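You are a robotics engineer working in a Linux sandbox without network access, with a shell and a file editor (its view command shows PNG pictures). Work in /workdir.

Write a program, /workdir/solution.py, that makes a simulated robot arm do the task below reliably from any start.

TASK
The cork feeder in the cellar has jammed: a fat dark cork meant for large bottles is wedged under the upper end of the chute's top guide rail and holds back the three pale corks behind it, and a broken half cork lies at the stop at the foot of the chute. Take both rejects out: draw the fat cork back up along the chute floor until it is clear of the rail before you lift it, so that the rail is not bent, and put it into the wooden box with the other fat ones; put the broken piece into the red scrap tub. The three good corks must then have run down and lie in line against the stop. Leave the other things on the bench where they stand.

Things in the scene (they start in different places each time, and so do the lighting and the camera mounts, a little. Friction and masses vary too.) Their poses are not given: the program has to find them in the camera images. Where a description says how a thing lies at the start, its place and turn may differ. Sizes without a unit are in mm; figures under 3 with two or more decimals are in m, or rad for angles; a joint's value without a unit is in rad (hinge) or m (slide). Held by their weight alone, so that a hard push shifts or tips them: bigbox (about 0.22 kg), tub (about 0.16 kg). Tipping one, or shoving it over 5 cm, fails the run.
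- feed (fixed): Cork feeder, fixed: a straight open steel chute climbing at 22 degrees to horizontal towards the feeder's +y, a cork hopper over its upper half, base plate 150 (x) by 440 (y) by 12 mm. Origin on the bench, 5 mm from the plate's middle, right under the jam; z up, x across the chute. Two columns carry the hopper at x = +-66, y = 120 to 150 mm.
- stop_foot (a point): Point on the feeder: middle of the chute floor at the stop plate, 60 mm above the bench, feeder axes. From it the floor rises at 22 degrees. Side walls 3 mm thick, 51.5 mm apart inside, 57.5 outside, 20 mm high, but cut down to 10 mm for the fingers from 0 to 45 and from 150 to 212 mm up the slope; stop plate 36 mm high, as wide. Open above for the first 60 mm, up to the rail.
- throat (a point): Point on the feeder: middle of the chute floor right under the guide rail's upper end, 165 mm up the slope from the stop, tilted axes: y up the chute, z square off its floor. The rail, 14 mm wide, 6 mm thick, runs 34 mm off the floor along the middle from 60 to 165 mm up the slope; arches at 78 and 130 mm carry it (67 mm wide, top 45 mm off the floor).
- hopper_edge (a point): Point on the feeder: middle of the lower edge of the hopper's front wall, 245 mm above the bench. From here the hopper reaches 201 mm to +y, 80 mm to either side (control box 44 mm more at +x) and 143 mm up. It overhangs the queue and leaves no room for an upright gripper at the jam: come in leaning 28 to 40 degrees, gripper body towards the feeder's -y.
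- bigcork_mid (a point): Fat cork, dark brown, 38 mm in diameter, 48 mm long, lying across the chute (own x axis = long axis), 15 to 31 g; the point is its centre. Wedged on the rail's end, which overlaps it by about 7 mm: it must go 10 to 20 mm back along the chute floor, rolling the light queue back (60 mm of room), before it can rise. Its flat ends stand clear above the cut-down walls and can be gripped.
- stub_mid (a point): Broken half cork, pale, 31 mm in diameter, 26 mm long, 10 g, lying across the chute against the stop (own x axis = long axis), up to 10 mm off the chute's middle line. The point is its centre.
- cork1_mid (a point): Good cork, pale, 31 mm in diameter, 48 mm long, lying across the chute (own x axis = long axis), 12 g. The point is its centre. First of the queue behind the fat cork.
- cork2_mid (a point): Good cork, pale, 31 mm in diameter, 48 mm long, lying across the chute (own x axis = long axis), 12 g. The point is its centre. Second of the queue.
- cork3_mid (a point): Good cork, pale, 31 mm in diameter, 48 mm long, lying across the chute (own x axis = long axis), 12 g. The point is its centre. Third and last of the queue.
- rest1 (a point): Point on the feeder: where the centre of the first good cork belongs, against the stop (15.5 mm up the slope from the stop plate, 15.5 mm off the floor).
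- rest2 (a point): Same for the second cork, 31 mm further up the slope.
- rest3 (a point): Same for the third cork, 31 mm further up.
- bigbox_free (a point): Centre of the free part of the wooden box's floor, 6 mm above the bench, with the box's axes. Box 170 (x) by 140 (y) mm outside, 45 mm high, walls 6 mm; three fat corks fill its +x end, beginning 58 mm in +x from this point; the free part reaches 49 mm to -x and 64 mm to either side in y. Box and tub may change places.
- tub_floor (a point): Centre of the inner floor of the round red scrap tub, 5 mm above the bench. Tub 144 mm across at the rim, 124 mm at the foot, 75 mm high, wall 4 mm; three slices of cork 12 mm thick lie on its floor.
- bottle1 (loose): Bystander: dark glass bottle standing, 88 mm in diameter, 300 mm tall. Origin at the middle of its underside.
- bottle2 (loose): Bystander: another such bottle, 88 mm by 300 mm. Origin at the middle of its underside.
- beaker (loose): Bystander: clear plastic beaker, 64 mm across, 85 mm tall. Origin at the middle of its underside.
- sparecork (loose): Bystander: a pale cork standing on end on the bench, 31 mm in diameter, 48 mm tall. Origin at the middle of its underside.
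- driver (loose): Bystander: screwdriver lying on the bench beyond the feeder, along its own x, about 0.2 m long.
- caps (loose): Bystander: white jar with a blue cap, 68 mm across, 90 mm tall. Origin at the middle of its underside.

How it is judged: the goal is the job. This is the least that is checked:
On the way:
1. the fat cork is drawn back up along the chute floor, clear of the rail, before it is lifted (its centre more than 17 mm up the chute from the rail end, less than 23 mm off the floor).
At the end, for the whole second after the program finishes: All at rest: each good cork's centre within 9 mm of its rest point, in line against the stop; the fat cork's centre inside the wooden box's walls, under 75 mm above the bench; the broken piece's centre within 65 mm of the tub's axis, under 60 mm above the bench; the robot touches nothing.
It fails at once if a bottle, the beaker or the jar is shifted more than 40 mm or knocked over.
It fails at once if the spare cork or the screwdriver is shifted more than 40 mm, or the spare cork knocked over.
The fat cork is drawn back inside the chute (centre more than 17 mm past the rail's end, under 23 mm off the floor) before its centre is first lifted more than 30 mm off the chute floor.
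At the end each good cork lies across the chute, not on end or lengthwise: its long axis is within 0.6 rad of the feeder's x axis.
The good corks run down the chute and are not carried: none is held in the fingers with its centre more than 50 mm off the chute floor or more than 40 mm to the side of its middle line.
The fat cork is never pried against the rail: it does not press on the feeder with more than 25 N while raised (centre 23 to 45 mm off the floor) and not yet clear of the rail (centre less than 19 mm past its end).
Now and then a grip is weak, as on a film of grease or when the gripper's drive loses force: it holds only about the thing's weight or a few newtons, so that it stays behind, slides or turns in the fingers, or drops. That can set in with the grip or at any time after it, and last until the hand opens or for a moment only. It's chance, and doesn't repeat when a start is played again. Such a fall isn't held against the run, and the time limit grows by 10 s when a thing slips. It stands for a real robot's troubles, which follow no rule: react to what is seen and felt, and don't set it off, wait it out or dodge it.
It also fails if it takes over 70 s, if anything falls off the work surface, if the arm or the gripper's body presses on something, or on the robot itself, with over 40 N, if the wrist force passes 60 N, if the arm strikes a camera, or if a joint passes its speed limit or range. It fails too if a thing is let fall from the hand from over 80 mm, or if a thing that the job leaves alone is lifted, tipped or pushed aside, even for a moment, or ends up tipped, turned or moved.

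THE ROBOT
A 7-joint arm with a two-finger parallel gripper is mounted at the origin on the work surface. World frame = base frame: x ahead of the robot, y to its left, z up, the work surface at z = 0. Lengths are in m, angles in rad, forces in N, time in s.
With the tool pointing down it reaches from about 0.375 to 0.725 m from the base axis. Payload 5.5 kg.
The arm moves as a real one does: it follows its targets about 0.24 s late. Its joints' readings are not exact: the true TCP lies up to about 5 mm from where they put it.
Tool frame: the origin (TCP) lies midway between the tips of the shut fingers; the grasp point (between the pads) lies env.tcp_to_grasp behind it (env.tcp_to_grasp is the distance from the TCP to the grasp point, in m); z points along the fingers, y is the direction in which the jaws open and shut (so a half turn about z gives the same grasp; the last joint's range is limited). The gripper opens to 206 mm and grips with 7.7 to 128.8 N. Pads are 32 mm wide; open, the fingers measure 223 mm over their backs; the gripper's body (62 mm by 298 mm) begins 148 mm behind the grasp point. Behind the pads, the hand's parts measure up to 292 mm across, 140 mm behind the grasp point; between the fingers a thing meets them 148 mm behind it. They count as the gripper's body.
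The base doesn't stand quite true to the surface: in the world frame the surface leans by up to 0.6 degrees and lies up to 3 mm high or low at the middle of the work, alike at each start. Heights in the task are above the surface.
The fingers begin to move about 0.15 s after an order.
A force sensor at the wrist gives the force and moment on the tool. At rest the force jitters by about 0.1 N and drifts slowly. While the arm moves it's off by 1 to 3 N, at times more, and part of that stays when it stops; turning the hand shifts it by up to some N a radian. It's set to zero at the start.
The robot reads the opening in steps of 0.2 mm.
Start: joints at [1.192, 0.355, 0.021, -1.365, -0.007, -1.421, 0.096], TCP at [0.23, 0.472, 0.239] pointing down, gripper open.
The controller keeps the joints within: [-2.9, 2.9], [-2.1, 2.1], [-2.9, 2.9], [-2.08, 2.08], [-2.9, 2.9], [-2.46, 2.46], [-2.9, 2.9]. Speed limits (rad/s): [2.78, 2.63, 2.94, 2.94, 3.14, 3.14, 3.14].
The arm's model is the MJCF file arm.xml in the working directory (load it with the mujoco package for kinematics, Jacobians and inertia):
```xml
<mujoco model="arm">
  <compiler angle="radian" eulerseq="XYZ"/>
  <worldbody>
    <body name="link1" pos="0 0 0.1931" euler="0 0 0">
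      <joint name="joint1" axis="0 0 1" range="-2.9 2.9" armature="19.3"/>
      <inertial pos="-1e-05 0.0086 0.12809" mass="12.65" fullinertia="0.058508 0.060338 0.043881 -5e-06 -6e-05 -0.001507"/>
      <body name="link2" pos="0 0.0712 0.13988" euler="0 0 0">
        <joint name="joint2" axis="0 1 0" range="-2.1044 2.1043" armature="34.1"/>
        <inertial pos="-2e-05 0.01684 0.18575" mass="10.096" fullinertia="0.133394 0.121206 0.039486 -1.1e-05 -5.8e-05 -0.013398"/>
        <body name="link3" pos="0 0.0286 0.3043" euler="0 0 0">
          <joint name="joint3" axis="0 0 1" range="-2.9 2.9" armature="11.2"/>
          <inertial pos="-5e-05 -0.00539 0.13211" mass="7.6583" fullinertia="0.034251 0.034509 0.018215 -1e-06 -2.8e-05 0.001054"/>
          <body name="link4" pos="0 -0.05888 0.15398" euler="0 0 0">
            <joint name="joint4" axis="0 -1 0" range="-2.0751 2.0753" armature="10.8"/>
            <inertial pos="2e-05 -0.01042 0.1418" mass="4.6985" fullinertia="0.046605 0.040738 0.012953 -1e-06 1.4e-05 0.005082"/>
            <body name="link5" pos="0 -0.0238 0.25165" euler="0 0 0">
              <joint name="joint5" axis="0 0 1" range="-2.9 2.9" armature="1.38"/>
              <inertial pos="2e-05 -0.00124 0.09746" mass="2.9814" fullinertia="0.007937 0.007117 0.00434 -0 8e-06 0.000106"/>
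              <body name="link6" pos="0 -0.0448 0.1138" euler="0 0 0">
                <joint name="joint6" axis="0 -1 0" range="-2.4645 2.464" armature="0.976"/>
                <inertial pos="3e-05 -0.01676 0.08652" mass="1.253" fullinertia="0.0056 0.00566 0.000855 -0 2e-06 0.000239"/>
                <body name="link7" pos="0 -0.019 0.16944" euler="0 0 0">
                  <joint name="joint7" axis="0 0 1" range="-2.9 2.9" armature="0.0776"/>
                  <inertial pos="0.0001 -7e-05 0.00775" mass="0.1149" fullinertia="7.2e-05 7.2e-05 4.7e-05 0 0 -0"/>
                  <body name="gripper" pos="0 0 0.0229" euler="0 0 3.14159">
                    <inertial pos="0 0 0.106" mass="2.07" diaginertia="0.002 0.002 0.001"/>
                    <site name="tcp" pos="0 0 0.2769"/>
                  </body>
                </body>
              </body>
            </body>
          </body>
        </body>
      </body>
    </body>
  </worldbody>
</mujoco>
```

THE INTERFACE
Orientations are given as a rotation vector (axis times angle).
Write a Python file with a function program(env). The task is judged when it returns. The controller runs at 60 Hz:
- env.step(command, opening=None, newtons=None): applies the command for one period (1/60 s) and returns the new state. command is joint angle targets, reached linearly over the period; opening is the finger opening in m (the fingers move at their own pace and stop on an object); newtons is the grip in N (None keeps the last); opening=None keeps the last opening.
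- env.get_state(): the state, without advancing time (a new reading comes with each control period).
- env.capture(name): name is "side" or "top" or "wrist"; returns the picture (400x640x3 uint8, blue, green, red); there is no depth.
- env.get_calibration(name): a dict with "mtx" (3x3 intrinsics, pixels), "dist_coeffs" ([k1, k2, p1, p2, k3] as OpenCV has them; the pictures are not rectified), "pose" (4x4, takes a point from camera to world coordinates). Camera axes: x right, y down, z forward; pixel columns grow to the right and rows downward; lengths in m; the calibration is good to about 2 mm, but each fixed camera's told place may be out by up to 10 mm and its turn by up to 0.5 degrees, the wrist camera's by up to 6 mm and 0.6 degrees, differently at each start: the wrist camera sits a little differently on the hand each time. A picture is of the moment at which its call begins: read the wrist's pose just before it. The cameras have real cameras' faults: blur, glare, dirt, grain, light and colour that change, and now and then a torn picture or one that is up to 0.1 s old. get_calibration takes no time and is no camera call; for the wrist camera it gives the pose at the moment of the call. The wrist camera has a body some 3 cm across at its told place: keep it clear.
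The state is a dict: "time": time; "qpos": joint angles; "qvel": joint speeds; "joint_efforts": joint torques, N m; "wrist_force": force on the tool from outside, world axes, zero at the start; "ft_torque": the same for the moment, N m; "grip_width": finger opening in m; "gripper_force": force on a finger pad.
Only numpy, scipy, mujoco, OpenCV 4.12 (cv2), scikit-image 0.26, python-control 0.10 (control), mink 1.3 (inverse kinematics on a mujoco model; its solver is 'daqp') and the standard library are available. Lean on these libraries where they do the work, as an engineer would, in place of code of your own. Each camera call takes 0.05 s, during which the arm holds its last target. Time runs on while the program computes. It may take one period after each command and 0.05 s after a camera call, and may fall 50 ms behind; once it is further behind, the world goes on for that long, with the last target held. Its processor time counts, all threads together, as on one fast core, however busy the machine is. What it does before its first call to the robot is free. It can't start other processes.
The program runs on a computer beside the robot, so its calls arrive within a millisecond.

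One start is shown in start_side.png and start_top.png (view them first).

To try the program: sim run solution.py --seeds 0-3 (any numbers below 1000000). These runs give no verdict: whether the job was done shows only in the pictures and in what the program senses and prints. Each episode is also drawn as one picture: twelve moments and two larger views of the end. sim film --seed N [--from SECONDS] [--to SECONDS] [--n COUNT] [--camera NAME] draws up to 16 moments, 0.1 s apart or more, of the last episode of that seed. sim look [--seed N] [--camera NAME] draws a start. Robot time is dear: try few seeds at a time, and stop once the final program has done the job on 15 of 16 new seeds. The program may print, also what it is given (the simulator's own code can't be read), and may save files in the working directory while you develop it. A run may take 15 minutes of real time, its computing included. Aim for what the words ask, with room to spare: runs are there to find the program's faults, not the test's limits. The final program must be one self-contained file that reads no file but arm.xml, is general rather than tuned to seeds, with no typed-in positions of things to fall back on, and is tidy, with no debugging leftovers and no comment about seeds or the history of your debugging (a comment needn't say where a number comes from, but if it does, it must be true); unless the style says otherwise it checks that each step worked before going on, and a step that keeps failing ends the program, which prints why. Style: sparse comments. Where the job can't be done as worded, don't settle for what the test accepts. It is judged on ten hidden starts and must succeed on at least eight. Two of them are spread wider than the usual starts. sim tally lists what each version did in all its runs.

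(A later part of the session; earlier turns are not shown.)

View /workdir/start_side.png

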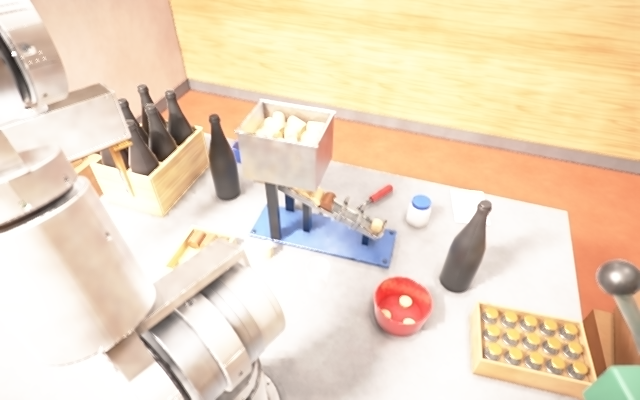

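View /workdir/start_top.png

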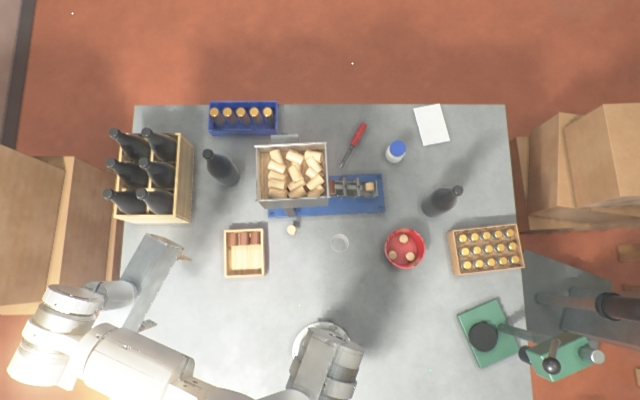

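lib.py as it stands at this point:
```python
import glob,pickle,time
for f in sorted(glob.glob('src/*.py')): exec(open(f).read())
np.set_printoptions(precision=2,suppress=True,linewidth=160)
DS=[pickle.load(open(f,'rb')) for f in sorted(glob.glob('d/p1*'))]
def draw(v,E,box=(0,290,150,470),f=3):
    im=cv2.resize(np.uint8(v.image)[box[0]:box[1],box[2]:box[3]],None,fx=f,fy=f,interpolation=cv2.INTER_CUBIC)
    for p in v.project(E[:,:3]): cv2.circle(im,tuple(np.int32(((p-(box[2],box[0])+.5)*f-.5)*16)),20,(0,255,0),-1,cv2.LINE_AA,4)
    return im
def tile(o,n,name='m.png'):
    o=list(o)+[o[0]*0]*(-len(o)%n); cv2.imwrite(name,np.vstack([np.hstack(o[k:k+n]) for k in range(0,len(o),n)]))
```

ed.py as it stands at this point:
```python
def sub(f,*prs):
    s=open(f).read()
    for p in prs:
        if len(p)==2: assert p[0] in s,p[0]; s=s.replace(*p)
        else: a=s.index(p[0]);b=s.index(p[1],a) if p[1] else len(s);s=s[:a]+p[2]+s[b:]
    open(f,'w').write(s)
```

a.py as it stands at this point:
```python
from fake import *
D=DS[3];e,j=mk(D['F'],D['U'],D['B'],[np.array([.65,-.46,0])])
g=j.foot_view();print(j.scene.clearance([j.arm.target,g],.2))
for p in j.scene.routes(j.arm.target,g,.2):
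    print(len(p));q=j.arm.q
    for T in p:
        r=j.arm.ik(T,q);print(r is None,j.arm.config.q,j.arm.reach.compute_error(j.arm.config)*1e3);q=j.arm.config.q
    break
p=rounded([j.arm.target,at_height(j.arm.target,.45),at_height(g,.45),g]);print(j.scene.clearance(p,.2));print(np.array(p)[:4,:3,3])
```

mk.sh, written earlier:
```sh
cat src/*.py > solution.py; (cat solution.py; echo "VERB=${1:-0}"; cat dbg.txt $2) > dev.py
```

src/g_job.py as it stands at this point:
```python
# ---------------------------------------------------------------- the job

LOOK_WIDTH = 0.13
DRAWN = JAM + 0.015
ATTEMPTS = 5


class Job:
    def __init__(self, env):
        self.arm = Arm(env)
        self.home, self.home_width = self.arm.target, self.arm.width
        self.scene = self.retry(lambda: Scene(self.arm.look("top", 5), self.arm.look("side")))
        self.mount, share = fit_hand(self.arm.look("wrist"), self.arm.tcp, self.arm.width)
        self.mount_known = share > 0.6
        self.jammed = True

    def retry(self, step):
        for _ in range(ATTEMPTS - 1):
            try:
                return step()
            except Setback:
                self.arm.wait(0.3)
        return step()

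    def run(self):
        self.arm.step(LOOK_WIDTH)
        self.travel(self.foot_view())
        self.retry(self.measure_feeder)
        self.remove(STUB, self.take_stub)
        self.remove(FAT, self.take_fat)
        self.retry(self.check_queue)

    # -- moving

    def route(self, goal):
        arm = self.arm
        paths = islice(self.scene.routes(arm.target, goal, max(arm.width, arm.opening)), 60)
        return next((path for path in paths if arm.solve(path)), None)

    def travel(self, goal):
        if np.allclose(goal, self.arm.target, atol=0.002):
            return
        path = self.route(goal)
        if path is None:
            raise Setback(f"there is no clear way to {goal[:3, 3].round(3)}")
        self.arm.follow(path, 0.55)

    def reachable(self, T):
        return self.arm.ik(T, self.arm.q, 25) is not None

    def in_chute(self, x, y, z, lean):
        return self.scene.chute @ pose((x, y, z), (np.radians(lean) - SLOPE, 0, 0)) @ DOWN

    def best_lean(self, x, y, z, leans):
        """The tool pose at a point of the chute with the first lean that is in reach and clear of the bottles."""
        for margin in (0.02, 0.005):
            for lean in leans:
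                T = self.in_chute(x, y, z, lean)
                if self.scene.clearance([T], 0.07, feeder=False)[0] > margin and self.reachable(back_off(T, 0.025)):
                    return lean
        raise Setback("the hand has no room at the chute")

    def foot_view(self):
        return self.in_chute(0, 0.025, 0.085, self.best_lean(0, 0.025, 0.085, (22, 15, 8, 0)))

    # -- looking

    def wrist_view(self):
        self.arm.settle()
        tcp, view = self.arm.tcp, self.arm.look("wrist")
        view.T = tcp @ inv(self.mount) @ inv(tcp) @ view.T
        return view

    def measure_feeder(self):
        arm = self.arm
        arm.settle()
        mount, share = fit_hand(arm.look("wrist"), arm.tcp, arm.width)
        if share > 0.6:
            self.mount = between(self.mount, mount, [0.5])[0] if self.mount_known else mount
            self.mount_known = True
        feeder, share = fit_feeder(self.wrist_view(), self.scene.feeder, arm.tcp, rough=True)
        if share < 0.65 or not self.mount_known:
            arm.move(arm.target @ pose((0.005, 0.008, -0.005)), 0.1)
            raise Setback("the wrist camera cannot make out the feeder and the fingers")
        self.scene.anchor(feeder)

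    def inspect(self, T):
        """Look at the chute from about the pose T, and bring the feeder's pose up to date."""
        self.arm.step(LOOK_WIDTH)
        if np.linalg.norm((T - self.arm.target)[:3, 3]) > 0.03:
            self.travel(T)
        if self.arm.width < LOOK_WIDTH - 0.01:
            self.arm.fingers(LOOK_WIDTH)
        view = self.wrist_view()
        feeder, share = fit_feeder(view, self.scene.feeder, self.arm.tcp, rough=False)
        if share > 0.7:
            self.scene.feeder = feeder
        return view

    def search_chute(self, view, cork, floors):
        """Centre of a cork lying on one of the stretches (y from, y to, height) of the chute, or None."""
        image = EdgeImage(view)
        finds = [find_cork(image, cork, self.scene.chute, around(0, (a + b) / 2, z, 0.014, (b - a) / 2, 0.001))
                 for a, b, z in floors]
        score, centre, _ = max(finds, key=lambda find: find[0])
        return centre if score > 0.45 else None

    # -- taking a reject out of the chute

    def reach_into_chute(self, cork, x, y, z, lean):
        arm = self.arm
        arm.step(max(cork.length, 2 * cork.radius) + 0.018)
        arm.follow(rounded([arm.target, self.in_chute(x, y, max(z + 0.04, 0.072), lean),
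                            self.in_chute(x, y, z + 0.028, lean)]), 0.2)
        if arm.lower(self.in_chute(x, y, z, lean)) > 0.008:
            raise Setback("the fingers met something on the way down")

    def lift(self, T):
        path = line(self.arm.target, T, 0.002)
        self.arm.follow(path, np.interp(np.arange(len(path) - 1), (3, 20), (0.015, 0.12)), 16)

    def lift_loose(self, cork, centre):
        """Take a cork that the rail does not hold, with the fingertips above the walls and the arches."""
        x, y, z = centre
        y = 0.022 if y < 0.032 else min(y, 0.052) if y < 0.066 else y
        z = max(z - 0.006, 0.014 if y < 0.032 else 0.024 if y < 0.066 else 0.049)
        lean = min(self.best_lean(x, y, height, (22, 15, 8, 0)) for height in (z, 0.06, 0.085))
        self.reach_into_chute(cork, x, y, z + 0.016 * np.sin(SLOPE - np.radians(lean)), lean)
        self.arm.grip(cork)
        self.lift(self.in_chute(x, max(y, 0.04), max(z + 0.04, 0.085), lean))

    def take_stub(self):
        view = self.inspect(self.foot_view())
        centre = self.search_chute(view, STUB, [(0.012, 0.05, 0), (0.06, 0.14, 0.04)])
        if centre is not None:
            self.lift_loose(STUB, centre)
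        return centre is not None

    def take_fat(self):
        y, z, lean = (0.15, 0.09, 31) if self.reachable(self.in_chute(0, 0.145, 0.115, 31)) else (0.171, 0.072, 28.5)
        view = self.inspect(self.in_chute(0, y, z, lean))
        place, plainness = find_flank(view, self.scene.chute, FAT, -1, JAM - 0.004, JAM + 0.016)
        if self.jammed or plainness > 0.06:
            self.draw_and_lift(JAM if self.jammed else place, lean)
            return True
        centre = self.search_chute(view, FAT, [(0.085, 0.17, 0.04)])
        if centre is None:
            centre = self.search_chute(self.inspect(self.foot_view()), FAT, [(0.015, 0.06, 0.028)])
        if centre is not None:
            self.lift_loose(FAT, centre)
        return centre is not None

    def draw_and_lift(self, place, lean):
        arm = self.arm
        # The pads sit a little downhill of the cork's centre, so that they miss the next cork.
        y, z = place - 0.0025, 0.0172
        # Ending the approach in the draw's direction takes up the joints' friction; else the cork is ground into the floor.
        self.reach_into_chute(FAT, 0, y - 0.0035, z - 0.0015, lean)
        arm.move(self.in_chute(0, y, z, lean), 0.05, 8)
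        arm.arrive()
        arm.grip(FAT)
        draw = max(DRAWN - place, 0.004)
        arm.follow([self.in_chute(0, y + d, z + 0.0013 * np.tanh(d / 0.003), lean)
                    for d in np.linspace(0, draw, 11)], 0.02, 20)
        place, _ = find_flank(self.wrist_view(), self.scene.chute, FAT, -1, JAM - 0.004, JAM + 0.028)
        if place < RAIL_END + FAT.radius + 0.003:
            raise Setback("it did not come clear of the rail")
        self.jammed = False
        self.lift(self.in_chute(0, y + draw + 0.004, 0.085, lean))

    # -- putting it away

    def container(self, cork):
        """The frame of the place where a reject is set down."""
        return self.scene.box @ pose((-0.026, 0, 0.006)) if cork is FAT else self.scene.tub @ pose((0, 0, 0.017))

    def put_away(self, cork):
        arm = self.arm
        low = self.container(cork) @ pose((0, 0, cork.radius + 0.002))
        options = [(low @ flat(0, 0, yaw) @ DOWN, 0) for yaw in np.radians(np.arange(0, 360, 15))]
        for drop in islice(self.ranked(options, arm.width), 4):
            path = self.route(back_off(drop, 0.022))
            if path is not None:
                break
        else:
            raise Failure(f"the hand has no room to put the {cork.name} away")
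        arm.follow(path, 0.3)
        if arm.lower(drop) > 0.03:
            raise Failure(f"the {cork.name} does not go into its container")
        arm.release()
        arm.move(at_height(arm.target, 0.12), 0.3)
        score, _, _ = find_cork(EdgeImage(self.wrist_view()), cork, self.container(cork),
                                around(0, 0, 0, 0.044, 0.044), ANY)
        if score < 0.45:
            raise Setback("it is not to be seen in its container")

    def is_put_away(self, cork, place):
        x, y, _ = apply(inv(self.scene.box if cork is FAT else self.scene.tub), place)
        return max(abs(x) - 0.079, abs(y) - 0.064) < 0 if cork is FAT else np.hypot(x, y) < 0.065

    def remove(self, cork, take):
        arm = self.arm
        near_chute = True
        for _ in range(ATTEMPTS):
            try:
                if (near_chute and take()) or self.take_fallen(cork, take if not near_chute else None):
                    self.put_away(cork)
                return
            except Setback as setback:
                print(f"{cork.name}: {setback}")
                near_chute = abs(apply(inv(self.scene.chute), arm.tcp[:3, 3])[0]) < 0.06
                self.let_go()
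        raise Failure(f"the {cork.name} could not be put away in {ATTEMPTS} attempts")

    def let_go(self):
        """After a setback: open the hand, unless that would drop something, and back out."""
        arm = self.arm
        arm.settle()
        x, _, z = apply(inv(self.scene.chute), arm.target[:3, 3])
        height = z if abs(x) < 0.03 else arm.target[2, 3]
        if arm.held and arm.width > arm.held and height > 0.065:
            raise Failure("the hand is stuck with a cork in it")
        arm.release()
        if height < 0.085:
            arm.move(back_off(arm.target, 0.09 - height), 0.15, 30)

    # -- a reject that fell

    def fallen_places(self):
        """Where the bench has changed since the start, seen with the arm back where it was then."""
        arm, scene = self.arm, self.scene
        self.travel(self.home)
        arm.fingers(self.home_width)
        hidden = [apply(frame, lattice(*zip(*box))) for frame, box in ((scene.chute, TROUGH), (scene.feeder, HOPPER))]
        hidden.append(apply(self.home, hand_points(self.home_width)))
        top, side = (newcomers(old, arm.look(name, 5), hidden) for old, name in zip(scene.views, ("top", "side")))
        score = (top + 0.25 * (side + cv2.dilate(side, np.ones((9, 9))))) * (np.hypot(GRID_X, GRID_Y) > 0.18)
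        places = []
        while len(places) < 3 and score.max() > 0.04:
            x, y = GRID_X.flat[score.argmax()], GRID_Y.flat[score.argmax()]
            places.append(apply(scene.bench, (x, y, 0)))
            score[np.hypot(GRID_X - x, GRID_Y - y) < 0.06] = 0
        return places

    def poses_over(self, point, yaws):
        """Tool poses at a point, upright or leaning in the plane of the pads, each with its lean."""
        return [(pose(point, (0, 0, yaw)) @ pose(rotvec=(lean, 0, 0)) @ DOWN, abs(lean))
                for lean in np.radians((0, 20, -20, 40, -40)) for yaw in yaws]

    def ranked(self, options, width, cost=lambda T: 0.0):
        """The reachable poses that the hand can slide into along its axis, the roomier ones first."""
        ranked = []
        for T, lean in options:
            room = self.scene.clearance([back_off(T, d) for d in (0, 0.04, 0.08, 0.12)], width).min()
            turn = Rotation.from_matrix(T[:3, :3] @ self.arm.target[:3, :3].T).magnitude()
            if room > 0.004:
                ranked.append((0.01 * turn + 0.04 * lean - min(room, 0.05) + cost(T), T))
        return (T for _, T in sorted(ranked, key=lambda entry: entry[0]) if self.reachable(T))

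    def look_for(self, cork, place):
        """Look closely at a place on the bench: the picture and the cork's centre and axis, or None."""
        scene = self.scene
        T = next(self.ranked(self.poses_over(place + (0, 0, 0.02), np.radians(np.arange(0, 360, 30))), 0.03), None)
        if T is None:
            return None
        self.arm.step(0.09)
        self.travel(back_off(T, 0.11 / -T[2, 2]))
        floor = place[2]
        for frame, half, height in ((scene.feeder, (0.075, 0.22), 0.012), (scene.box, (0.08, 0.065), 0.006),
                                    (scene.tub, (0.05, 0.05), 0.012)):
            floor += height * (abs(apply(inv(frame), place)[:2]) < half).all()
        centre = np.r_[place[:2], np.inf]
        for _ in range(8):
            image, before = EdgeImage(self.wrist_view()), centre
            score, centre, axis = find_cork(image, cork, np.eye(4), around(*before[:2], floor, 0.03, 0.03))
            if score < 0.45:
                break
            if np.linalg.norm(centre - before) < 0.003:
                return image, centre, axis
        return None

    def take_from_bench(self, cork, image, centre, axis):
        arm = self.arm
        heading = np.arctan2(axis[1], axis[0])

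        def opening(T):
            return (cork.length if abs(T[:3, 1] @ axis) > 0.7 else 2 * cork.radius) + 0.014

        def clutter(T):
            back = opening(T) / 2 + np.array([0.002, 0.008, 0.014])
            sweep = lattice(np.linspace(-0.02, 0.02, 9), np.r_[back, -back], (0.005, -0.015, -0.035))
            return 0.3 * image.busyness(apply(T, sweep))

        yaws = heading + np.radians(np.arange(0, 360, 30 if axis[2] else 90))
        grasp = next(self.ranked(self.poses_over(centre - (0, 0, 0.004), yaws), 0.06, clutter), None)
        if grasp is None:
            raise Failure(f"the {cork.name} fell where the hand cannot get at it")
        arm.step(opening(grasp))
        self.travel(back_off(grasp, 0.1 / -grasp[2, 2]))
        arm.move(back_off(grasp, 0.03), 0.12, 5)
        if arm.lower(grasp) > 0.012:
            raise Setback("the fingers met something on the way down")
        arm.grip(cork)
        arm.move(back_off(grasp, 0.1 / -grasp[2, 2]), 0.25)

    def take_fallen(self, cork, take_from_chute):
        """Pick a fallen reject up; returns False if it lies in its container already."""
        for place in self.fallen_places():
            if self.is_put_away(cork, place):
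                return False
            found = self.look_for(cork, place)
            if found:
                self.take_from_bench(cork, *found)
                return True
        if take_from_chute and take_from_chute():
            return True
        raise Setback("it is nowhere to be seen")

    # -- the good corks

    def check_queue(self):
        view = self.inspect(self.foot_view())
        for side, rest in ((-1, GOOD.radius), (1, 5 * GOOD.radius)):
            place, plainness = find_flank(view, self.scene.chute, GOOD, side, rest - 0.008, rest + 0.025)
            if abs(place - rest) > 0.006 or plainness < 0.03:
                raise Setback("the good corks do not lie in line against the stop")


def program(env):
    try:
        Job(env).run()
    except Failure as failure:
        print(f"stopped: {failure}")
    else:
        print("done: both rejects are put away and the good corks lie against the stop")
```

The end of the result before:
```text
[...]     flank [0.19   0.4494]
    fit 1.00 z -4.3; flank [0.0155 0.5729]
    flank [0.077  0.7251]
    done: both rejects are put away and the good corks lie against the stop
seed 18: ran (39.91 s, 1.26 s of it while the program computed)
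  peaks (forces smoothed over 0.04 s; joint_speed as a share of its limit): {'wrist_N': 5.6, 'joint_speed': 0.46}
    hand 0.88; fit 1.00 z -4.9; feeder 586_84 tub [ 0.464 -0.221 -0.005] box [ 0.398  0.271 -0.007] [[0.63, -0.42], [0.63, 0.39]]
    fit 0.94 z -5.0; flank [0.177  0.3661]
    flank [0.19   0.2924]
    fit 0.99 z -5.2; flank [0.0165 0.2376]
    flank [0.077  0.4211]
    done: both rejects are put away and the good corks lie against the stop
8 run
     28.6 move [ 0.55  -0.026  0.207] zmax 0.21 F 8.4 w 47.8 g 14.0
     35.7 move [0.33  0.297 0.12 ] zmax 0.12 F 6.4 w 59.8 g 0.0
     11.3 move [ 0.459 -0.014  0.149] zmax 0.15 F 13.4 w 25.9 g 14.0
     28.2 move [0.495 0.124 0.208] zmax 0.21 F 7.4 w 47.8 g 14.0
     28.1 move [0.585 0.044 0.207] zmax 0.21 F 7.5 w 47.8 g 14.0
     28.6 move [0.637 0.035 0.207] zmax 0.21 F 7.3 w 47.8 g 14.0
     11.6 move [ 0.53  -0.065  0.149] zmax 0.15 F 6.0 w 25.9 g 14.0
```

```bash
cd /workdir; cat > show.py <<'E'
from lib import *
import sys
o=[]
for k in sys.argv[1:]:
    L=[l for l in pickle.load(open(f'd/r_{k}.pkl','rb')) if l[0]=='wrist']
    o+=[cv2.resize(l[1][40:280,220:380],None,fx=2,fy=2,interpolation=cv2.INTER_CUBIC) for l in (L[2:8]+[L[-1]])[:6]]
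tile(o,6)
E
python show.py 524_-26 589_59 499_140; sim film --seed 15 --from 27 --to 33 --n 12 --camera wrist; grep -A32 'seed 15: ran' log1 | tail -16
```

View /workdir/m.png

```text
picture: /workdir/pics/part_1_15.png
     25.3 grip 47.8 14.0 [-0.1  1.  -0.9]
     27.0 move [ 0.525 -0.021  0.144] zmax 0.14 F 1.6 w 47.8 g 14.0
    flank [0.1915 0.478 ]
     29.5 move [ 0.518 -0.041  0.207] zmax 0.21 F 1.7 w 47.8 g 14.0
     33.9 move [0.363 0.287 0.041] zmax 0.29 F 4.4 w 47.8 g 14.0
     35.5 move [0.363 0.287 0.019] zmax 0.04 F 0.8 w 47.8 g 14.0
     37.2 move [0.363 0.287 0.12 ] zmax 0.12 F 2.9 w 59.8 g 0.0
    find 0.72 [0.    0.    0.019] [1. 0. 0.];  41.2 move [ 0.468 -0.189  0.144] zmax 0.19 F 4.4 w 130.1 g 0.0
    fit 0.99 z -4.8; flank [0.0085 0.4671]
    fit 1.00 z -4.9; flank [0.0085 0.4984]
    fit 1.00 z -5.0; flank [0.0085 0.5029]
    fit 1.00 z -5.0; flank [0.0085 0.5015]
    fit 1.00 z -5.0; flank [0.0085 0.5034]
    stopped: the good corks do not lie in line against the stop
seed 16: ran (41.52 s, 1.32 s of it while the program computed)
  peaks (forces smoothed over 0.04 s; joint_speed as a share of its limit): {'wrist_N': 4.86, 'joint_speed': 0.38}
```

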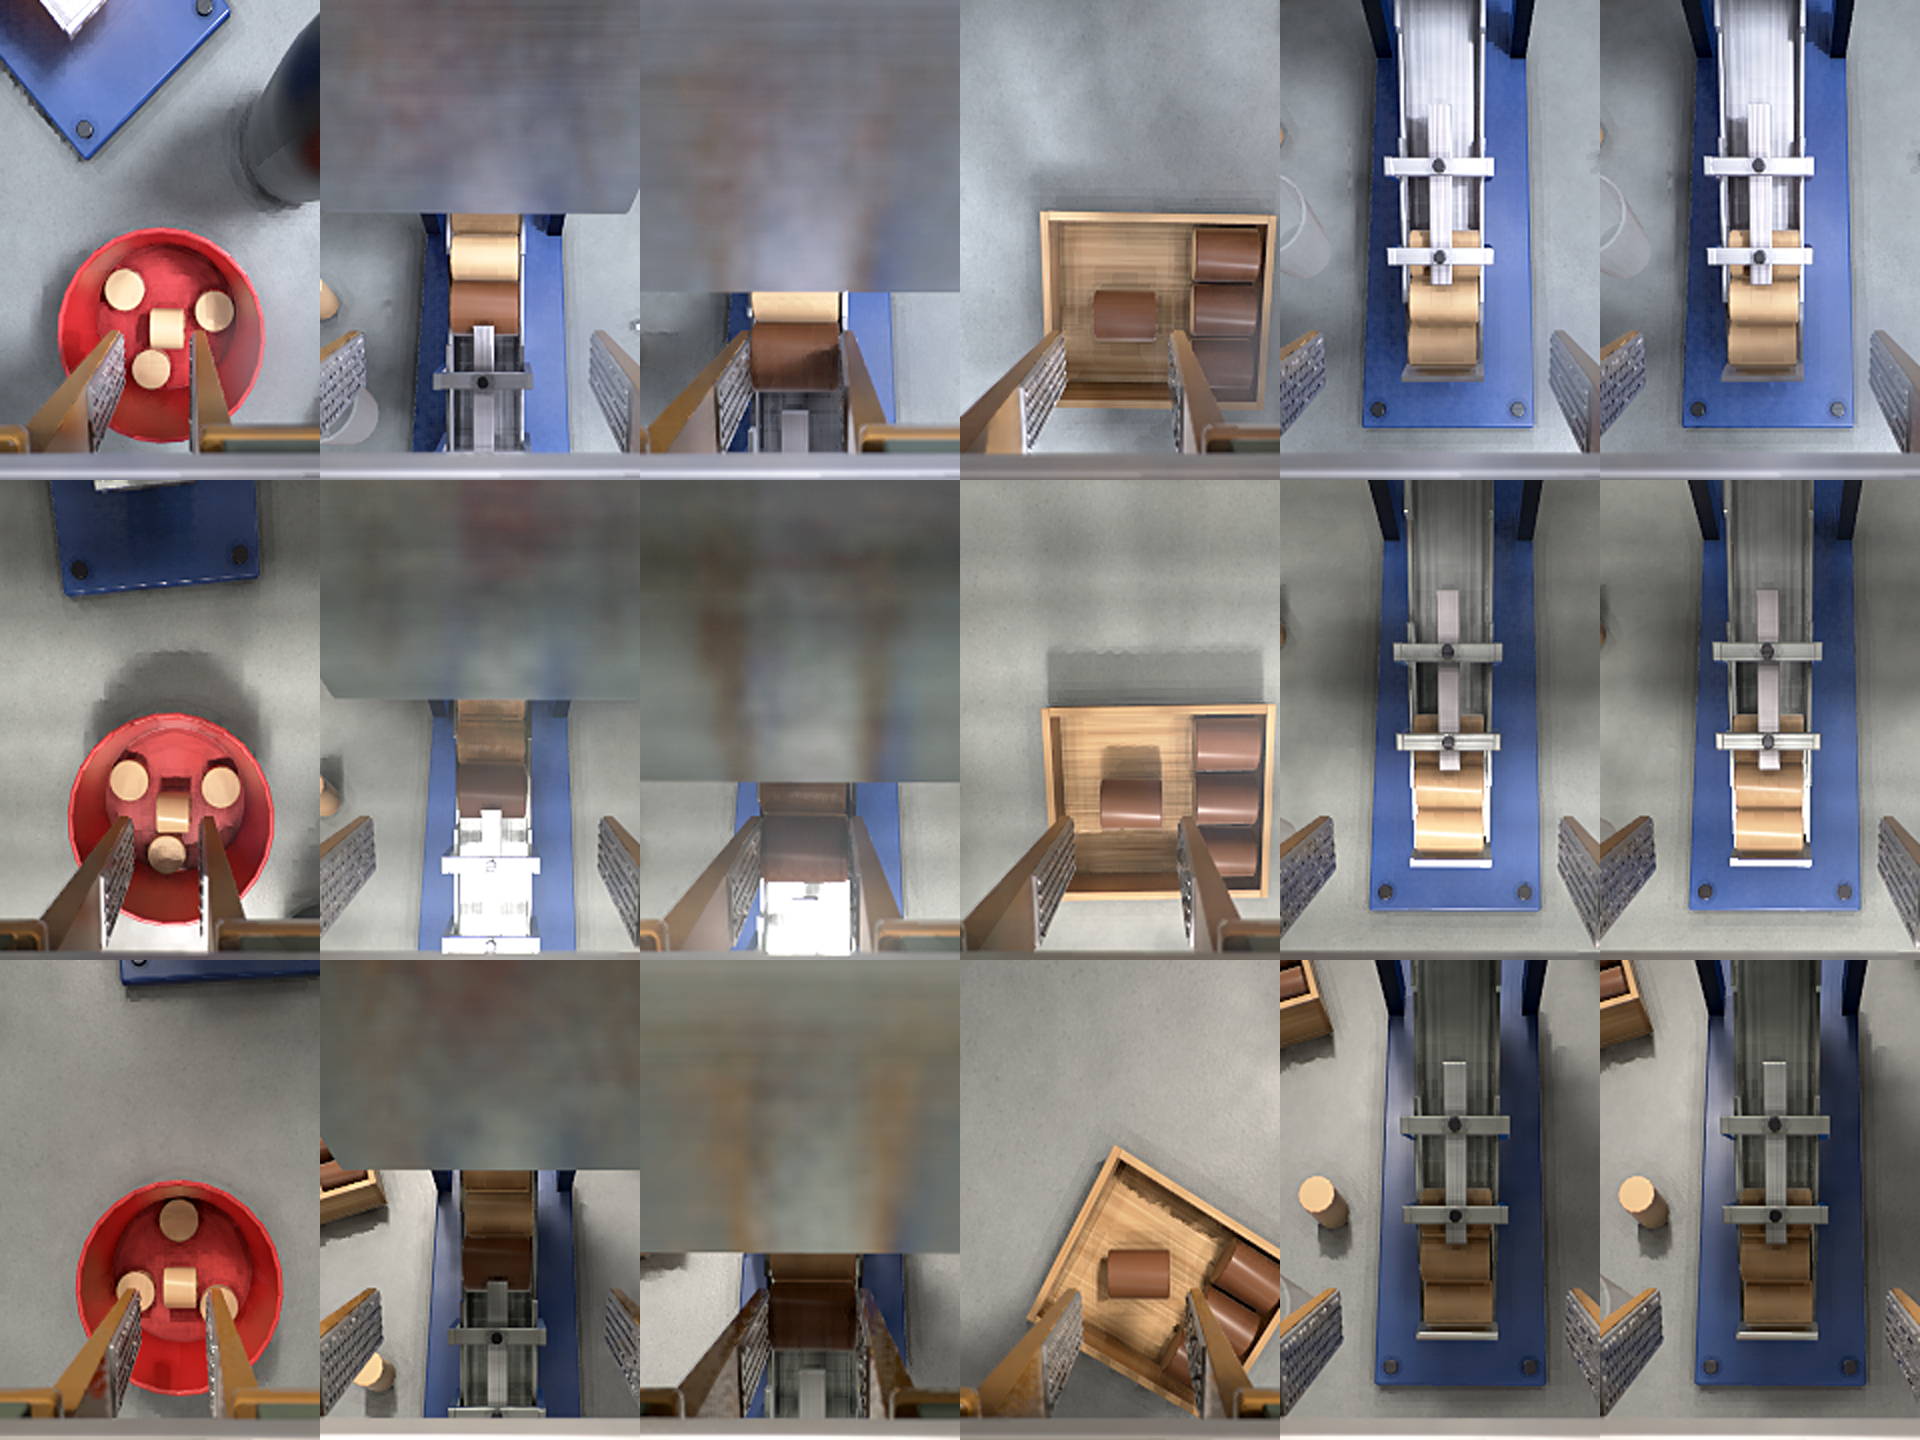

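```bash
cd /workdir; python - <<'E'
from ed import sub
sub('src/g_job.py',
("            place, plainness = find_flank(view, self.scene.chute, GOOD, side, rest - 0.008, rest + 0.025)\n            if abs(place - rest) > 0.006 or plainness < 0.03:","            _, plainness = find_flank(view, self.scene.chute, GOOD, side, rest - 0.003, rest + 0.004)\n            if plainness < 0.08:"),
("JAM - 0.004, JAM + 0.028)","JAM - 0.004, place + draw + 0.004)"),
("    def remove(","    # -- a reject that fell",'''    def remove(self, cork, take_from_chute):
        def from_chute():
            taken = take_from_chute()
            if taken:
                self.put_away(cork)
            return taken

        ways = order = [from_chute, lambda: self.retrieve(cork)]
        for _ in range(ATTEMPTS):
            try:
                if any(way() for way in order):
                    return
                print(f"{cork.name}: it is nowhere to be seen")
            except Setback as setback:
                print(f"{cork.name}: {setback}")
                order = ways if self.over_chute(0.05) else ways[::-1]
                self.let_go()
        raise Failure(f"the {cork.name} could not be put away in {ATTEMPTS} attempts")

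    def over_chute(self, half_width):
        x, y, _ = apply(inv(self.scene.chute), self.arm.tcp[:3, 3])
        return abs(x) < half_width and y > 0

    def let_go(self):
        """After a setback: open the hand, unless that would drop something, and back out."""
        arm = self.arm
        arm.settle()
        height = (inv(self.scene.chute) @ arm.target if self.over_chute(0.03) else arm.target)[2, 3]
        if arm.held and arm.width > arm.held and height > 0.065:
            raise Failure("the hand is stuck with a cork in it")
        arm.release()
        if height < 0.075:
            arm.move(back_off(arm.target, 0.085 - height), 0.12, 30)

'''),
("        hidden = [apply(frame","        places = []",'''        hidden = [apply(inv(scene.bench) @ frame, lattice(*zip(*box)))
                  for frame, box in ((scene.chute, TROUGH), (scene.feeder, HOPPER))]
        hidden.append(apply(self.home, hand_points(self.home_width)))
        top, side = (newcomers(old, arm.look(name, 5), hidden) for old, name in zip(scene.views, ("top", "side")))
        score = (top + 0.25 * (side + cv2.dilate(side, np.ones((9, 9))))) * (np.hypot(GRID_X, GRID_Y) > 0.18)
        if cork is FAT:  # the broken cork has changed the tub already
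            score[np.hypot(GRID_X - scene.tub[0, 3], GRID_Y - scene.tub[1, 3]) < 0.07] *= 0.2
'''),("def fallen_places(self)","def fallen_places(self, cork)"),
("        floor = place[2]\n","        centre = np.r_",'''        on_plate = (abs(apply(inv(scene.feeder), place)[:2]) < (0.075, 0.22)).all()
        contained = self.is_put_away(FAT, place) or self.is_put_away(STUB, place)
        floor = place[2] + (0.012 if on_plate else 0.007 if contained else 0)
'''),
("around(*before[:2], floor, 0.03, 0.03))","around(*before[:2], floor, 0.03, 0.03),\n                                            ANY if contained else WARM)"),
("    def take_fallen","    # -- the good",'''    def retrieve(self, cork):
        """Find a fallen reject and put it away; returns False if it is not found."""
        for place in self.fallen_places(cork):
            if self.is_put_away(cork, place):
                return True
            found = self.look_for(cork, place)
            if found:
                self.take_from_bench(cork, *found)
                self.put_away(cork)
                return True
        return False

'''))
E
cat >> dbg.txt <<'E'
_wrap(Job,'fallen_places',lambda r,*a:print(_t(),'places',np.round(r,3).tolist()))
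E
cat > x.txt <<'E'
_S={}
_wrap(Job,'__init__',lambda r,s,e:(_S.clear(),_S.update(j=s,n=None)))
_st=Arm.step
def _step(s,o=None,n=None):
    if _S.get('j') and _S['n'] is None and s.held:
        j=_S['j'];x,y,z=apply(inv(j.scene.chute),s.tcp[:3,3]);fat=s.width>.04
        if eval(COND): _S['n']=0;_S['w']=s.width+.005;print(_t(),'DROP')
    if _S.get('n') is not None and _S['n']<=20:
        o=_S['w'] if _S['n']<20 else 0.;_S['n']+=1
    _st(s,o,n)
Arm.step=_step
E
cat > drop.sh <<'E'
sh mk.sh 0 x.txt; echo "COND='$2'" >> dev.py; echo "== $2"; sim run dev.py --seeds $1-$1
E
sh drop.sh 19 'not fat and z>.035'; sh drop.sh 20 'fat and z>.05'; sh drop.sh 21 'not fat and x<-.15'
```

```text
== not fat and z>.035
seed 19: ran (48.37 s, 1.25 s of it while the program computed)
  peaks (forces smoothed over 0.04 s; joint_speed as a share of its limit): {'wrist_N': 3.26, 'joint_speed': 0.47}
  printed:
    hand 0.83; hand 0.95; fit 0.97 z -4.4; feeder 625_-47 tub [ 0.377 -0.312 -0.007] box [ 0.464  0.224 -0.006] [[0.62, -0.46], [0.69, 0.39]]
    fit 0.97 z -4.4; find 0.80 [-0.009  0.015  0.016] [1. 0. 0.]; find 0.29 [-0.009  0.107  0.056] [1. 0. 0.];   9.4 grip 25.9 14.0 [-0.1 -0.4  1. ]
     11.0 DROP
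    broken cork: it slipped from the fingers
    fit 1.00 z -4.3; find 0.83 [-0.011  0.015  0.016] [1. 0. 0.]; find 0.29 [-0.01   0.061  0.056] [1. 0. 0.];  16.8 grip 25.9 14.0 [-0.1 -0.4  1.1]
    find 0.98 [0.04  0.008 0.013] [0. 0. 1.]; fit 0.84 z -4.6; flank [0.178  0.0521]
     31.8 grip 47.8 14.0 [-0.  -0.1 -0.6]
    flank [0.1925 0.0838]
    find 0.80 [0.    0.002 0.019] [1. 0. 0.]; fit 1.00 z -4.5; flank [0.015  0.6298]
    flank [0.077  0.4493]
    done: both rejects are put away and the good corks lie against the stop
seed 19 drawn, picture: /workdir/pics/film_30_19.png
1 run
== fat and z>.05
seed 20: ran (54.97 s, 2.47 s of it while the program computed)
  peaks (forces smoothed over 0.04 s; joint_speed as a share of its limit): {'wrist_N': 4.54, 'joint_speed': 0.52}
  printed:
    hand 0.96; hand 0.90; fit 1.00 z -5.3; feeder 488_-11 tub [ 0.333  0.304 -0.007] box [ 0.422 -0.321 -0.005] [[0.58, -0.43], [0.62, 0.35]]
    fit 0.99 z -5.4; find 0.91 [-0.001  0.015  0.016] [1. 0. 0.]; find 0.41 [-0.009  0.108  0.056] [0. 1. 0.];  10.2 grip 25.9 14.0 [-0.4 -0.7  1.4]
    find 0.99 [-0.016  0.042  0.013] [0. 0. 1.]; fit 0.99 z -5.1; flank [0.177  0.4655]
     30.4 grip 47.8 14.0 [-0.3 -0.5 -0.2]
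    flank [0.1915 0.4936]
     34.1 DROP
    fat cork: it slipped from the fingers
    fit 0.99 z -5.1; flank [0.176  0.5399]
     41.1 grip 47.8 14.0 [ 0.   0.2 -0.1]
    flank [0.1925 0.4752]
    find 0.84 [-0.002  0.     0.019] [0.9 0.5 0. ]; fit 0.99 z -5.5; flank [0.0155 0.5708]
    flank [0.0765 0.5449]
    done: both rejects are put away and the good corks lie against the stop
seed 20 drawn, picture: /workdir/pics/film_31_20.png
1 run
== not fat and x<-.15
seed 21: ran (59.72 s, 1.23 s of it while the program computed)
  peaks (forces smoothed over 0.04 s; joint_speed as a share of its limit): {'wrist_N': 15.37, 'joint_speed': 0.66}
  printed:
    hand 0.91; hand 0.96; fit 1.00 z -4.1; feeder 641_-97 tub [ 0.362  0.239 -0.008] box [ 0.363 -0.257 -0.008] [[0.61, -0.42], [0.65, 0.33]]
    fit 1.00 z -4.0; find 0.98 [-0.001  0.016  0.016] [1. 0. 0.]; find 0.53 [-0.008  0.097  0.056] [0. 1. 0.];   9.4 grip 25.9 14.0 [ 0.  -0.2  0.9]
     13.1 DROP
    broken cork: it slipped from the fingers
     18.5 places [[0.203, -0.114, -0.01], [0.155, -0.15, -0.01], [0.39, 0.259, -0.008]]
    find 0.93 [ 0.199 -0.114  0.006] [-0.5  0.9  0. ]; find 0.94 [ 0.199 -0.114  0.006] [-0.5  0.9  0. ];  27.9 grip 32.3 14.0 [ 0.2 -0.7  2.5]
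    find 0.98 [ 0.002 -0.042  0.013] [0. 0. 1.]; fit 0.99 z -3.7; flank [0.176  0.4188]
     45.1 grip 47.8 14.0 [ 0.1  0.2 -0.3]
    flank [0.1905 0.4888]
    find 0.76 [ 0.038 -0.044  0.024] [0. 0. 1.]; fit 1.00 z -4.0; flank [0.0155 0.5954]
    flank [0.077  0.8308]
    done: both rejects are put away and the good corks lie against the stop
seed 21 drawn, picture: /workdir/pics/film_32_21.png
1 run
```

```bash
cd /workdir; cat > a.py <<'E'
from lib import *
import lib
for f in sorted(glob.glob('d/r_*')):
    L=[l for l in pickle.load(open(f,'rb')) if l[0]=='wrist']
    if len(L)<7 or L[-1][4][2,3]>.16: continue
    _,im,c,F,T=L[-1];v=View(im,c);C=F@CHUTE;e=EdgeImage(v)
    r=[find_flank(v,C,FAT,-1,JAM-.004,JAM+.016)[1],find_flank(View(*L[0][1:3]),C,FAT,-1,JAM-.004,JAM+.016)[1],find_cork(e,FAT,C,around(0,.13,.04,.014,.04))[0],find_cork(e,FAT,C,around(0,.04,.028,.014,.022))[0],find_cork(e,STUB,C,around(0,.2,0,.014,.02))[0]]
    o=[]
    for l in L:
        if l[4][2,2]<-.99 and abs(l[4][2,3]-.12)<.003:
            ck=FAT if o else STUB;A=lib.AXES;lib.AXES=A[:-1]
            s,c_,_=find_cork(EdgeImage(View(*l[1:3])),ck,pose((*l[4][:2,3],0)),around(0,0,0,.02,.02),ANY);lib.AXES=A;o+=[s,*c_[:2]*1e3]
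    print(f,np.round(r,3),np.array(o))
E
python a.py
```

View /workdir/pics/film_32_21.png

```text
d/r_488_-11.pkl [ 0.01  0.42 -0.   -0.    0.33] [ 0.98  2.   -6.    0.83 -2.   -0.  ]
d/r_499_140.pkl [ 0.01  0.35 -0.    0.25  0.32] [ 0.98 -0.   -8.    0.87 -0.    2.  ]
d/r_524_-26.pkl [ 0.01  0.43  0.18 -0.    0.3 ] [ 0.96 -6.   -4.    0.67 -0.    2.  ]
d/r_532_60.pkl [0.03 0.38 0.18 0.35 0.35] [ 0.94 -0.    4.    0.5  -0.    4.  ]
d/r_556_-11.pkl [0.02 0.46 0.26 0.27 0.3 ] [ 0.97 -0.   -8.    0.71 -0.    2.  ]
d/r_584_115.pkl [0.02 0.37 0.   0.02 0.29] [ 0.98 -8.    8.    0.79 -0.   -0.  ]
d/r_586_84.pkl [0.01 0.28 0.21 0.51 0.3 ] [ 0.96 -0.   -6.    0.76 -0.    2.  ]
d/r_589_59.pkl [0.01 0.27 0.   0.   0.3 ] [ 0.9  -2.   -6.    0.72 -0.   14.  ]
d/r_614_74.pkl [ 0.01  0.47 -0.   -0.    0.29] [ 0.98 -4.    4.    0.81 -2.   18.  ]
d/r_625_-47.pkl [ 0.03  0.28 -0.   -0.    0.33] [  0.92  -2.   -12.     0.75  -0.     4.  ]
d/r_634_3.pkl [ 0.01  0.11 -0.    0.53  0.32] [ 0.94 -4.   12.    0.8  -0.   -0.  ]
d/r_640_50.pkl [ 0.02  0.5  -0.   -0.    0.31] [ 0.97 -0.   -6.    0.82 -0.    2.  ]
d/r_641_-97.pkl [0.02 0.53 0.57 0.26 0.32] [ 0.96  8.   -2.    0.64 -0.   -0.  ]
d/r_692_-65.pkl [0.01 0.36 0.   0.   0.33] [ 0.93  8.   -4.    0.87 -0.    4.  ]
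```

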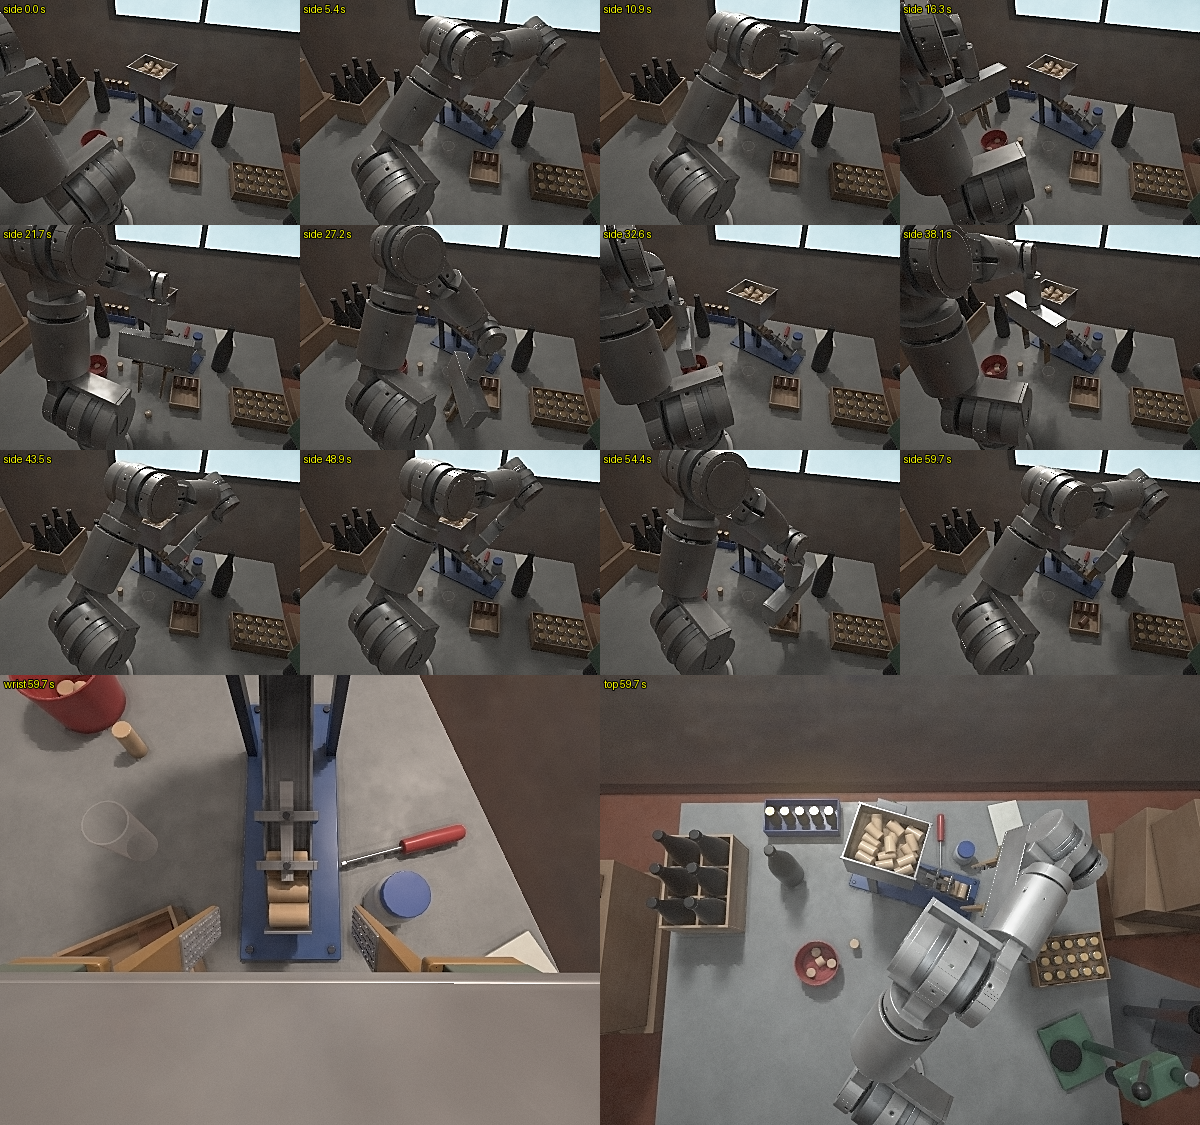

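```bash
cd /workdir; python - <<'E'
from ed import sub
sub('src/g_job.py',
("        finds = [","    # -- taking",'''        for a, b, z in floors:
            supports = around(0, (a + b) / 2, z, 0.014, (b - a) / 2, 0.001)
            score, centre, _ = find_cork(image, cork, self.scene.chute, supports)
            if score > (0.62 if z else 0.48):
                return centre
        return None

'''),
("        place, plainness = find_flank(view, self.scene.chute, FAT, -1, JAM - 0.004, JAM + 0.016)","    def draw_and_lift",'''        for perch in ((0.085, 0.17, 0.04), (0.015, 0.06, 0.028)):
            place, plainness = find_flank(view, self.scene.chute, FAT, -1, JAM - 0.004, JAM + 0.016)
            if self.jammed or plainness > 0.06:
                self.approach(over_jam)
                self.draw_and_lift(JAM if self.jammed else place, lean)
                return True
            centre = self.search_chute(view, FAT, [perch])
            if centre is not None:
                self.lift_loose(FAT, centre)
                return True
        return False

'''),
("        view = self.inspect(self.in_chute(0, y, z, lean))\n        for perch in ((0.085, 0.17, 0.04), (0.015, 0.06, 0.028)):\n",
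"        over_jam = self.in_chute(0, y, z, lean)\n        # Once dropped, it may also lie on top of the rail or of the good corks.\n        for T, perch in ((over_jam, (0.085, 0.17, 0.04)), (self.over_foot, (0.015, 0.06, 0.028))):\n            view = self.inspect(T)\n"),
("        if np.linalg.norm((T - self.arm.target)[:3, 3]) > 0.03:\n            self.travel(T)\n","        self.travel(T)\n"),
("self.approach(","self.travel("),
("        self.travel(self.foot_view())\n","        self.travel(self.over_foot)\n"),("self.inspect(self.foot_view())","self.inspect(self.over_foot)"),
("    def foot_view","    # -- looking",""),
("        self.jammed = True\n","        self.jammed = True\n        self.over_foot = self.in_chute(0, 0.025, 0.085, self.best_lean(0, 0.025, 0.085))\n"),
("def best_lean(self, x, y, z, leans):","def best_lean(self, x, y, z):"),("for lean in leans:","for lean in (22, 15, 8, 0):"),("height, (22, 15, 8, 0))","height)"),
("The tool pose at a point of the chute with the first lean that is in reach and clear of the bottles.","The lean, as near square to the floor as reach and the bottles allow, at a point of the chute."),
("around(0, 0, 0, 0.044, 0.044), ANY)\n        if score < 0.45","around(0, 0, 0, 0.024, 0.024), ANY)\n        if score < 0.38"),
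("(pose(point, (0, 0, yaw)) @ pose(rotvec=(lean, 0, 0)) @ DOWN","(pose(point, (0, 0, yaw)) @ pose((0, 0, 0.008 * abs(lean)), (lean, 0, 0)) @ DOWN"),
("(0.005, -0.015, -0.035)","(0.005, -0.015, -0.04, -0.07)"))
E
sh drop.sh 22 'fat and x<-.2'; sh drop.sh 23 'fat and z>.08'; sh drop.sh 25 'fat and x<-.08';  sh drop.sh 24 'fat and y>.177'
```

```text
== fat and x<-.2
seed 22: ran (56.96 s, 1.51 s of it while the program computed)
  peaks (forces smoothed over 0.04 s; joint_speed as a share of its limit): {'wrist_N': 4.07, 'joint_speed': 0.54}
  printed:
    hand 0.90; hand 0.94; fit 0.99 z -4.8; feeder 598_10 tub [ 0.45  -0.317 -0.007] box [ 0.402  0.335 -0.007] [[0.62, -0.39], [0.64, 0.33]]
    fit 0.99 z -4.8; find 0.94 [-0.002  0.016  0.016] [1. 0. 0.];   9.6 grip 25.9 14.0 [ 0.3 -0.4  0.9]
    find 0.98 [ 0.004 -0.004  0.016] [0.9 0.5 0. ]; fit 0.97 z -5.1; flank [0.177 0.347]
     24.3 grip 47.8 14.0 [-0.1  0.1 -0.6]
    flank [0.192  0.2155]
     30.6 DROP
    fat cork: it slipped from the fingers
     35.6 places [[0.377, 0.119, -0.007], [0.458, -0.321, -0.007], [0.534, -0.328, -0.006]]
    find 0.85 [0.363 0.125 0.012] [1. 0. 0.]; find 0.85 [0.363 0.125 0.012] [1. 0. 0.];  44.1 grip 37.7 13.8 [0.6 0.2 2.1]
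    find 0.88 [0.002 0.    0.019] [1. 0. 0.]; fit 0.98 z -4.9; flank [0.016  0.4781]
    flank [0.077  0.7028]
    done: both rejects are put away and the good corks lie against the stop
seed 22 drawn, picture: /workdir/pics/film_33_22.png
1 run
== fat and z>.08
seed 23: ran (54.03 s, 1.82 s of it while the program computed)
  peaks (forces smoothed over 0.04 s; joint_speed as a share of its limit): {'wrist_N': 4.43, 'joint_speed': 0.6}
  printed:
    hand 0.84; hand 0.94; fit 0.98 z -4.6; feeder 507_67 tub [ 0.404 -0.373 -0.005] box [ 0.363  0.311 -0.006] [[0.62, -0.41], [0.62, 0.42]]
    fit 0.97 z -4.6; find 0.84 [-0.011  0.016  0.016] [0. 1. 0.];   9.4 grip 25.9 14.0 [-0.3 -0.1  1.7]
    find 0.92 [0.002 0.004 0.016] [-0.5  0.9  0. ]; fit 0.93 z -4.5; flank [0.177  0.5319]
     24.5 grip 47.8 14.0 [ 0.2  0.4 -0.2]
    flank [0.1905 0.4081]
     28.5 DROP
    fat cork: it slipped from the fingers
    fit 0.97 z -4.4; flank [0.1765 0.5647]
     35.9 grip 48.3 13.8 [ 0.   0.2 -0.3]
    flank [0.1905 0.4438]
    find 0.63 [-0.002  0.     0.019] [0.7 0.7 0. ]; fit 0.97 z -4.7; flank [0.016  0.4265]
    flank [0.077  0.4855]
    done: both rejects are put away and the good corks lie against the stop
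seed 23 drawn, picture: /workdir/pics/film_34_23.png
1 run
== fat and x<-.08
seed 25: ran (58.74 s, 0.99 s of it while the program computed)
  peaks (forces smoothed over 0.04 s; joint_speed as a share of its limit): {'wrist_N': 4.09, 'joint_speed': 0.4}
  printed:
    hand 0.86; hand 0.93; fit 0.97 z -4.7; feeder 640_30 tub [ 0.467  0.169 -0.007] box [ 0.352 -0.331 -0.006] [[0.65, -0.38], [0.69, 0.37]]
    fit 0.97 z -4.7; find 0.93 [0.007 0.016 0.016] [1. 0. 0.];   9.1 grip 25.9 14.0 [-0.  -0.4  1.4]
    find 0.93 [0.002 0.002 0.016] [0.7 0.7 0. ]; fit 0.96 z -4.6; flank [0.177  0.4737]
     26.3 grip 47.8 14.0 [ 0.3  1.1 -0.4]
    flank [0.1895 0.4202]
     31.9 DROP
    fat cork: it slipped from the fingers
     38.2 places [[0.424, -0.223, -0.006], [0.571, 0.245, -0.006], [0.479, 0.165, -0.006]]
    find 0.81 [ 0.428 -0.235  0.013] [-0.7  0.7  0. ]; find 0.81 [ 0.428 -0.235  0.013] [-0.7  0.7  0. ];  47.7 grip 47.8 14.0 [0.3 0.2 1.3]
    find 0.91 [-0.002 -0.002  0.019] [-0.3  1.   0. ]; fit 1.00 z -4.7; flank [0.0165 0.4622]
    flank [0.077  0.6028]
    done: both rejects are put away and the good corks lie against the stop
seed 25 drawn, picture: /workdir/pics/film_35_25.png
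1 run
== fat and y>.177
seed 24: ran (54.56 s, 2.76 s of it while the program computed)
  peaks (forces smoothed over 0.04 s; joint_speed as a share of its limit): {'wrist_N': 3.77, 'joint_speed': 0.36}
  printed:
    hand 0.93; hand 0.91; fit 1.00 z -4.1; feeder 494_-47 tub [ 0.43  -0.375 -0.005] box [ 0.362  0.321 -0.005] [[0.66, -0.42], [0.63, 0.31]]
    fit 1.00 z -4.2; find 0.85 [0.003 0.016 0.016] [1. 0. 0.];  10.1 grip 25.9 14.0 [-0.  -0.6  0.9]
    find 0.96 [ 0.008 -0.004  0.016] [0.9 0.5 0. ]; fit 0.99 z -4.0; flank [0.1765 0.3518]
     24.9 grip 47.8 14.0 [ 0.3 -0.1 -0.4]
     25.5 DROP
    flank [0.179  0.3084]
    fat cork: it did not come clear of the rail
    fit 1.00 z -4.1; flank [0.176 0.37 ]
     34.9 grip 47.8 14.0 [ 0.4 -0.  -0.1]
    flank [0.191  0.3484]
    find 0.84 [ 0.    -0.006  0.019] [1.  0.3 0. ]; fit 1.00 z -4.5; flank [0.016  0.5036]
    flank [0.077 0.507]
    done: both rejects are put away and the good corks lie against the stop
seed 24 drawn, picture: /workdir/pics/film_36_24.png
1 run
```

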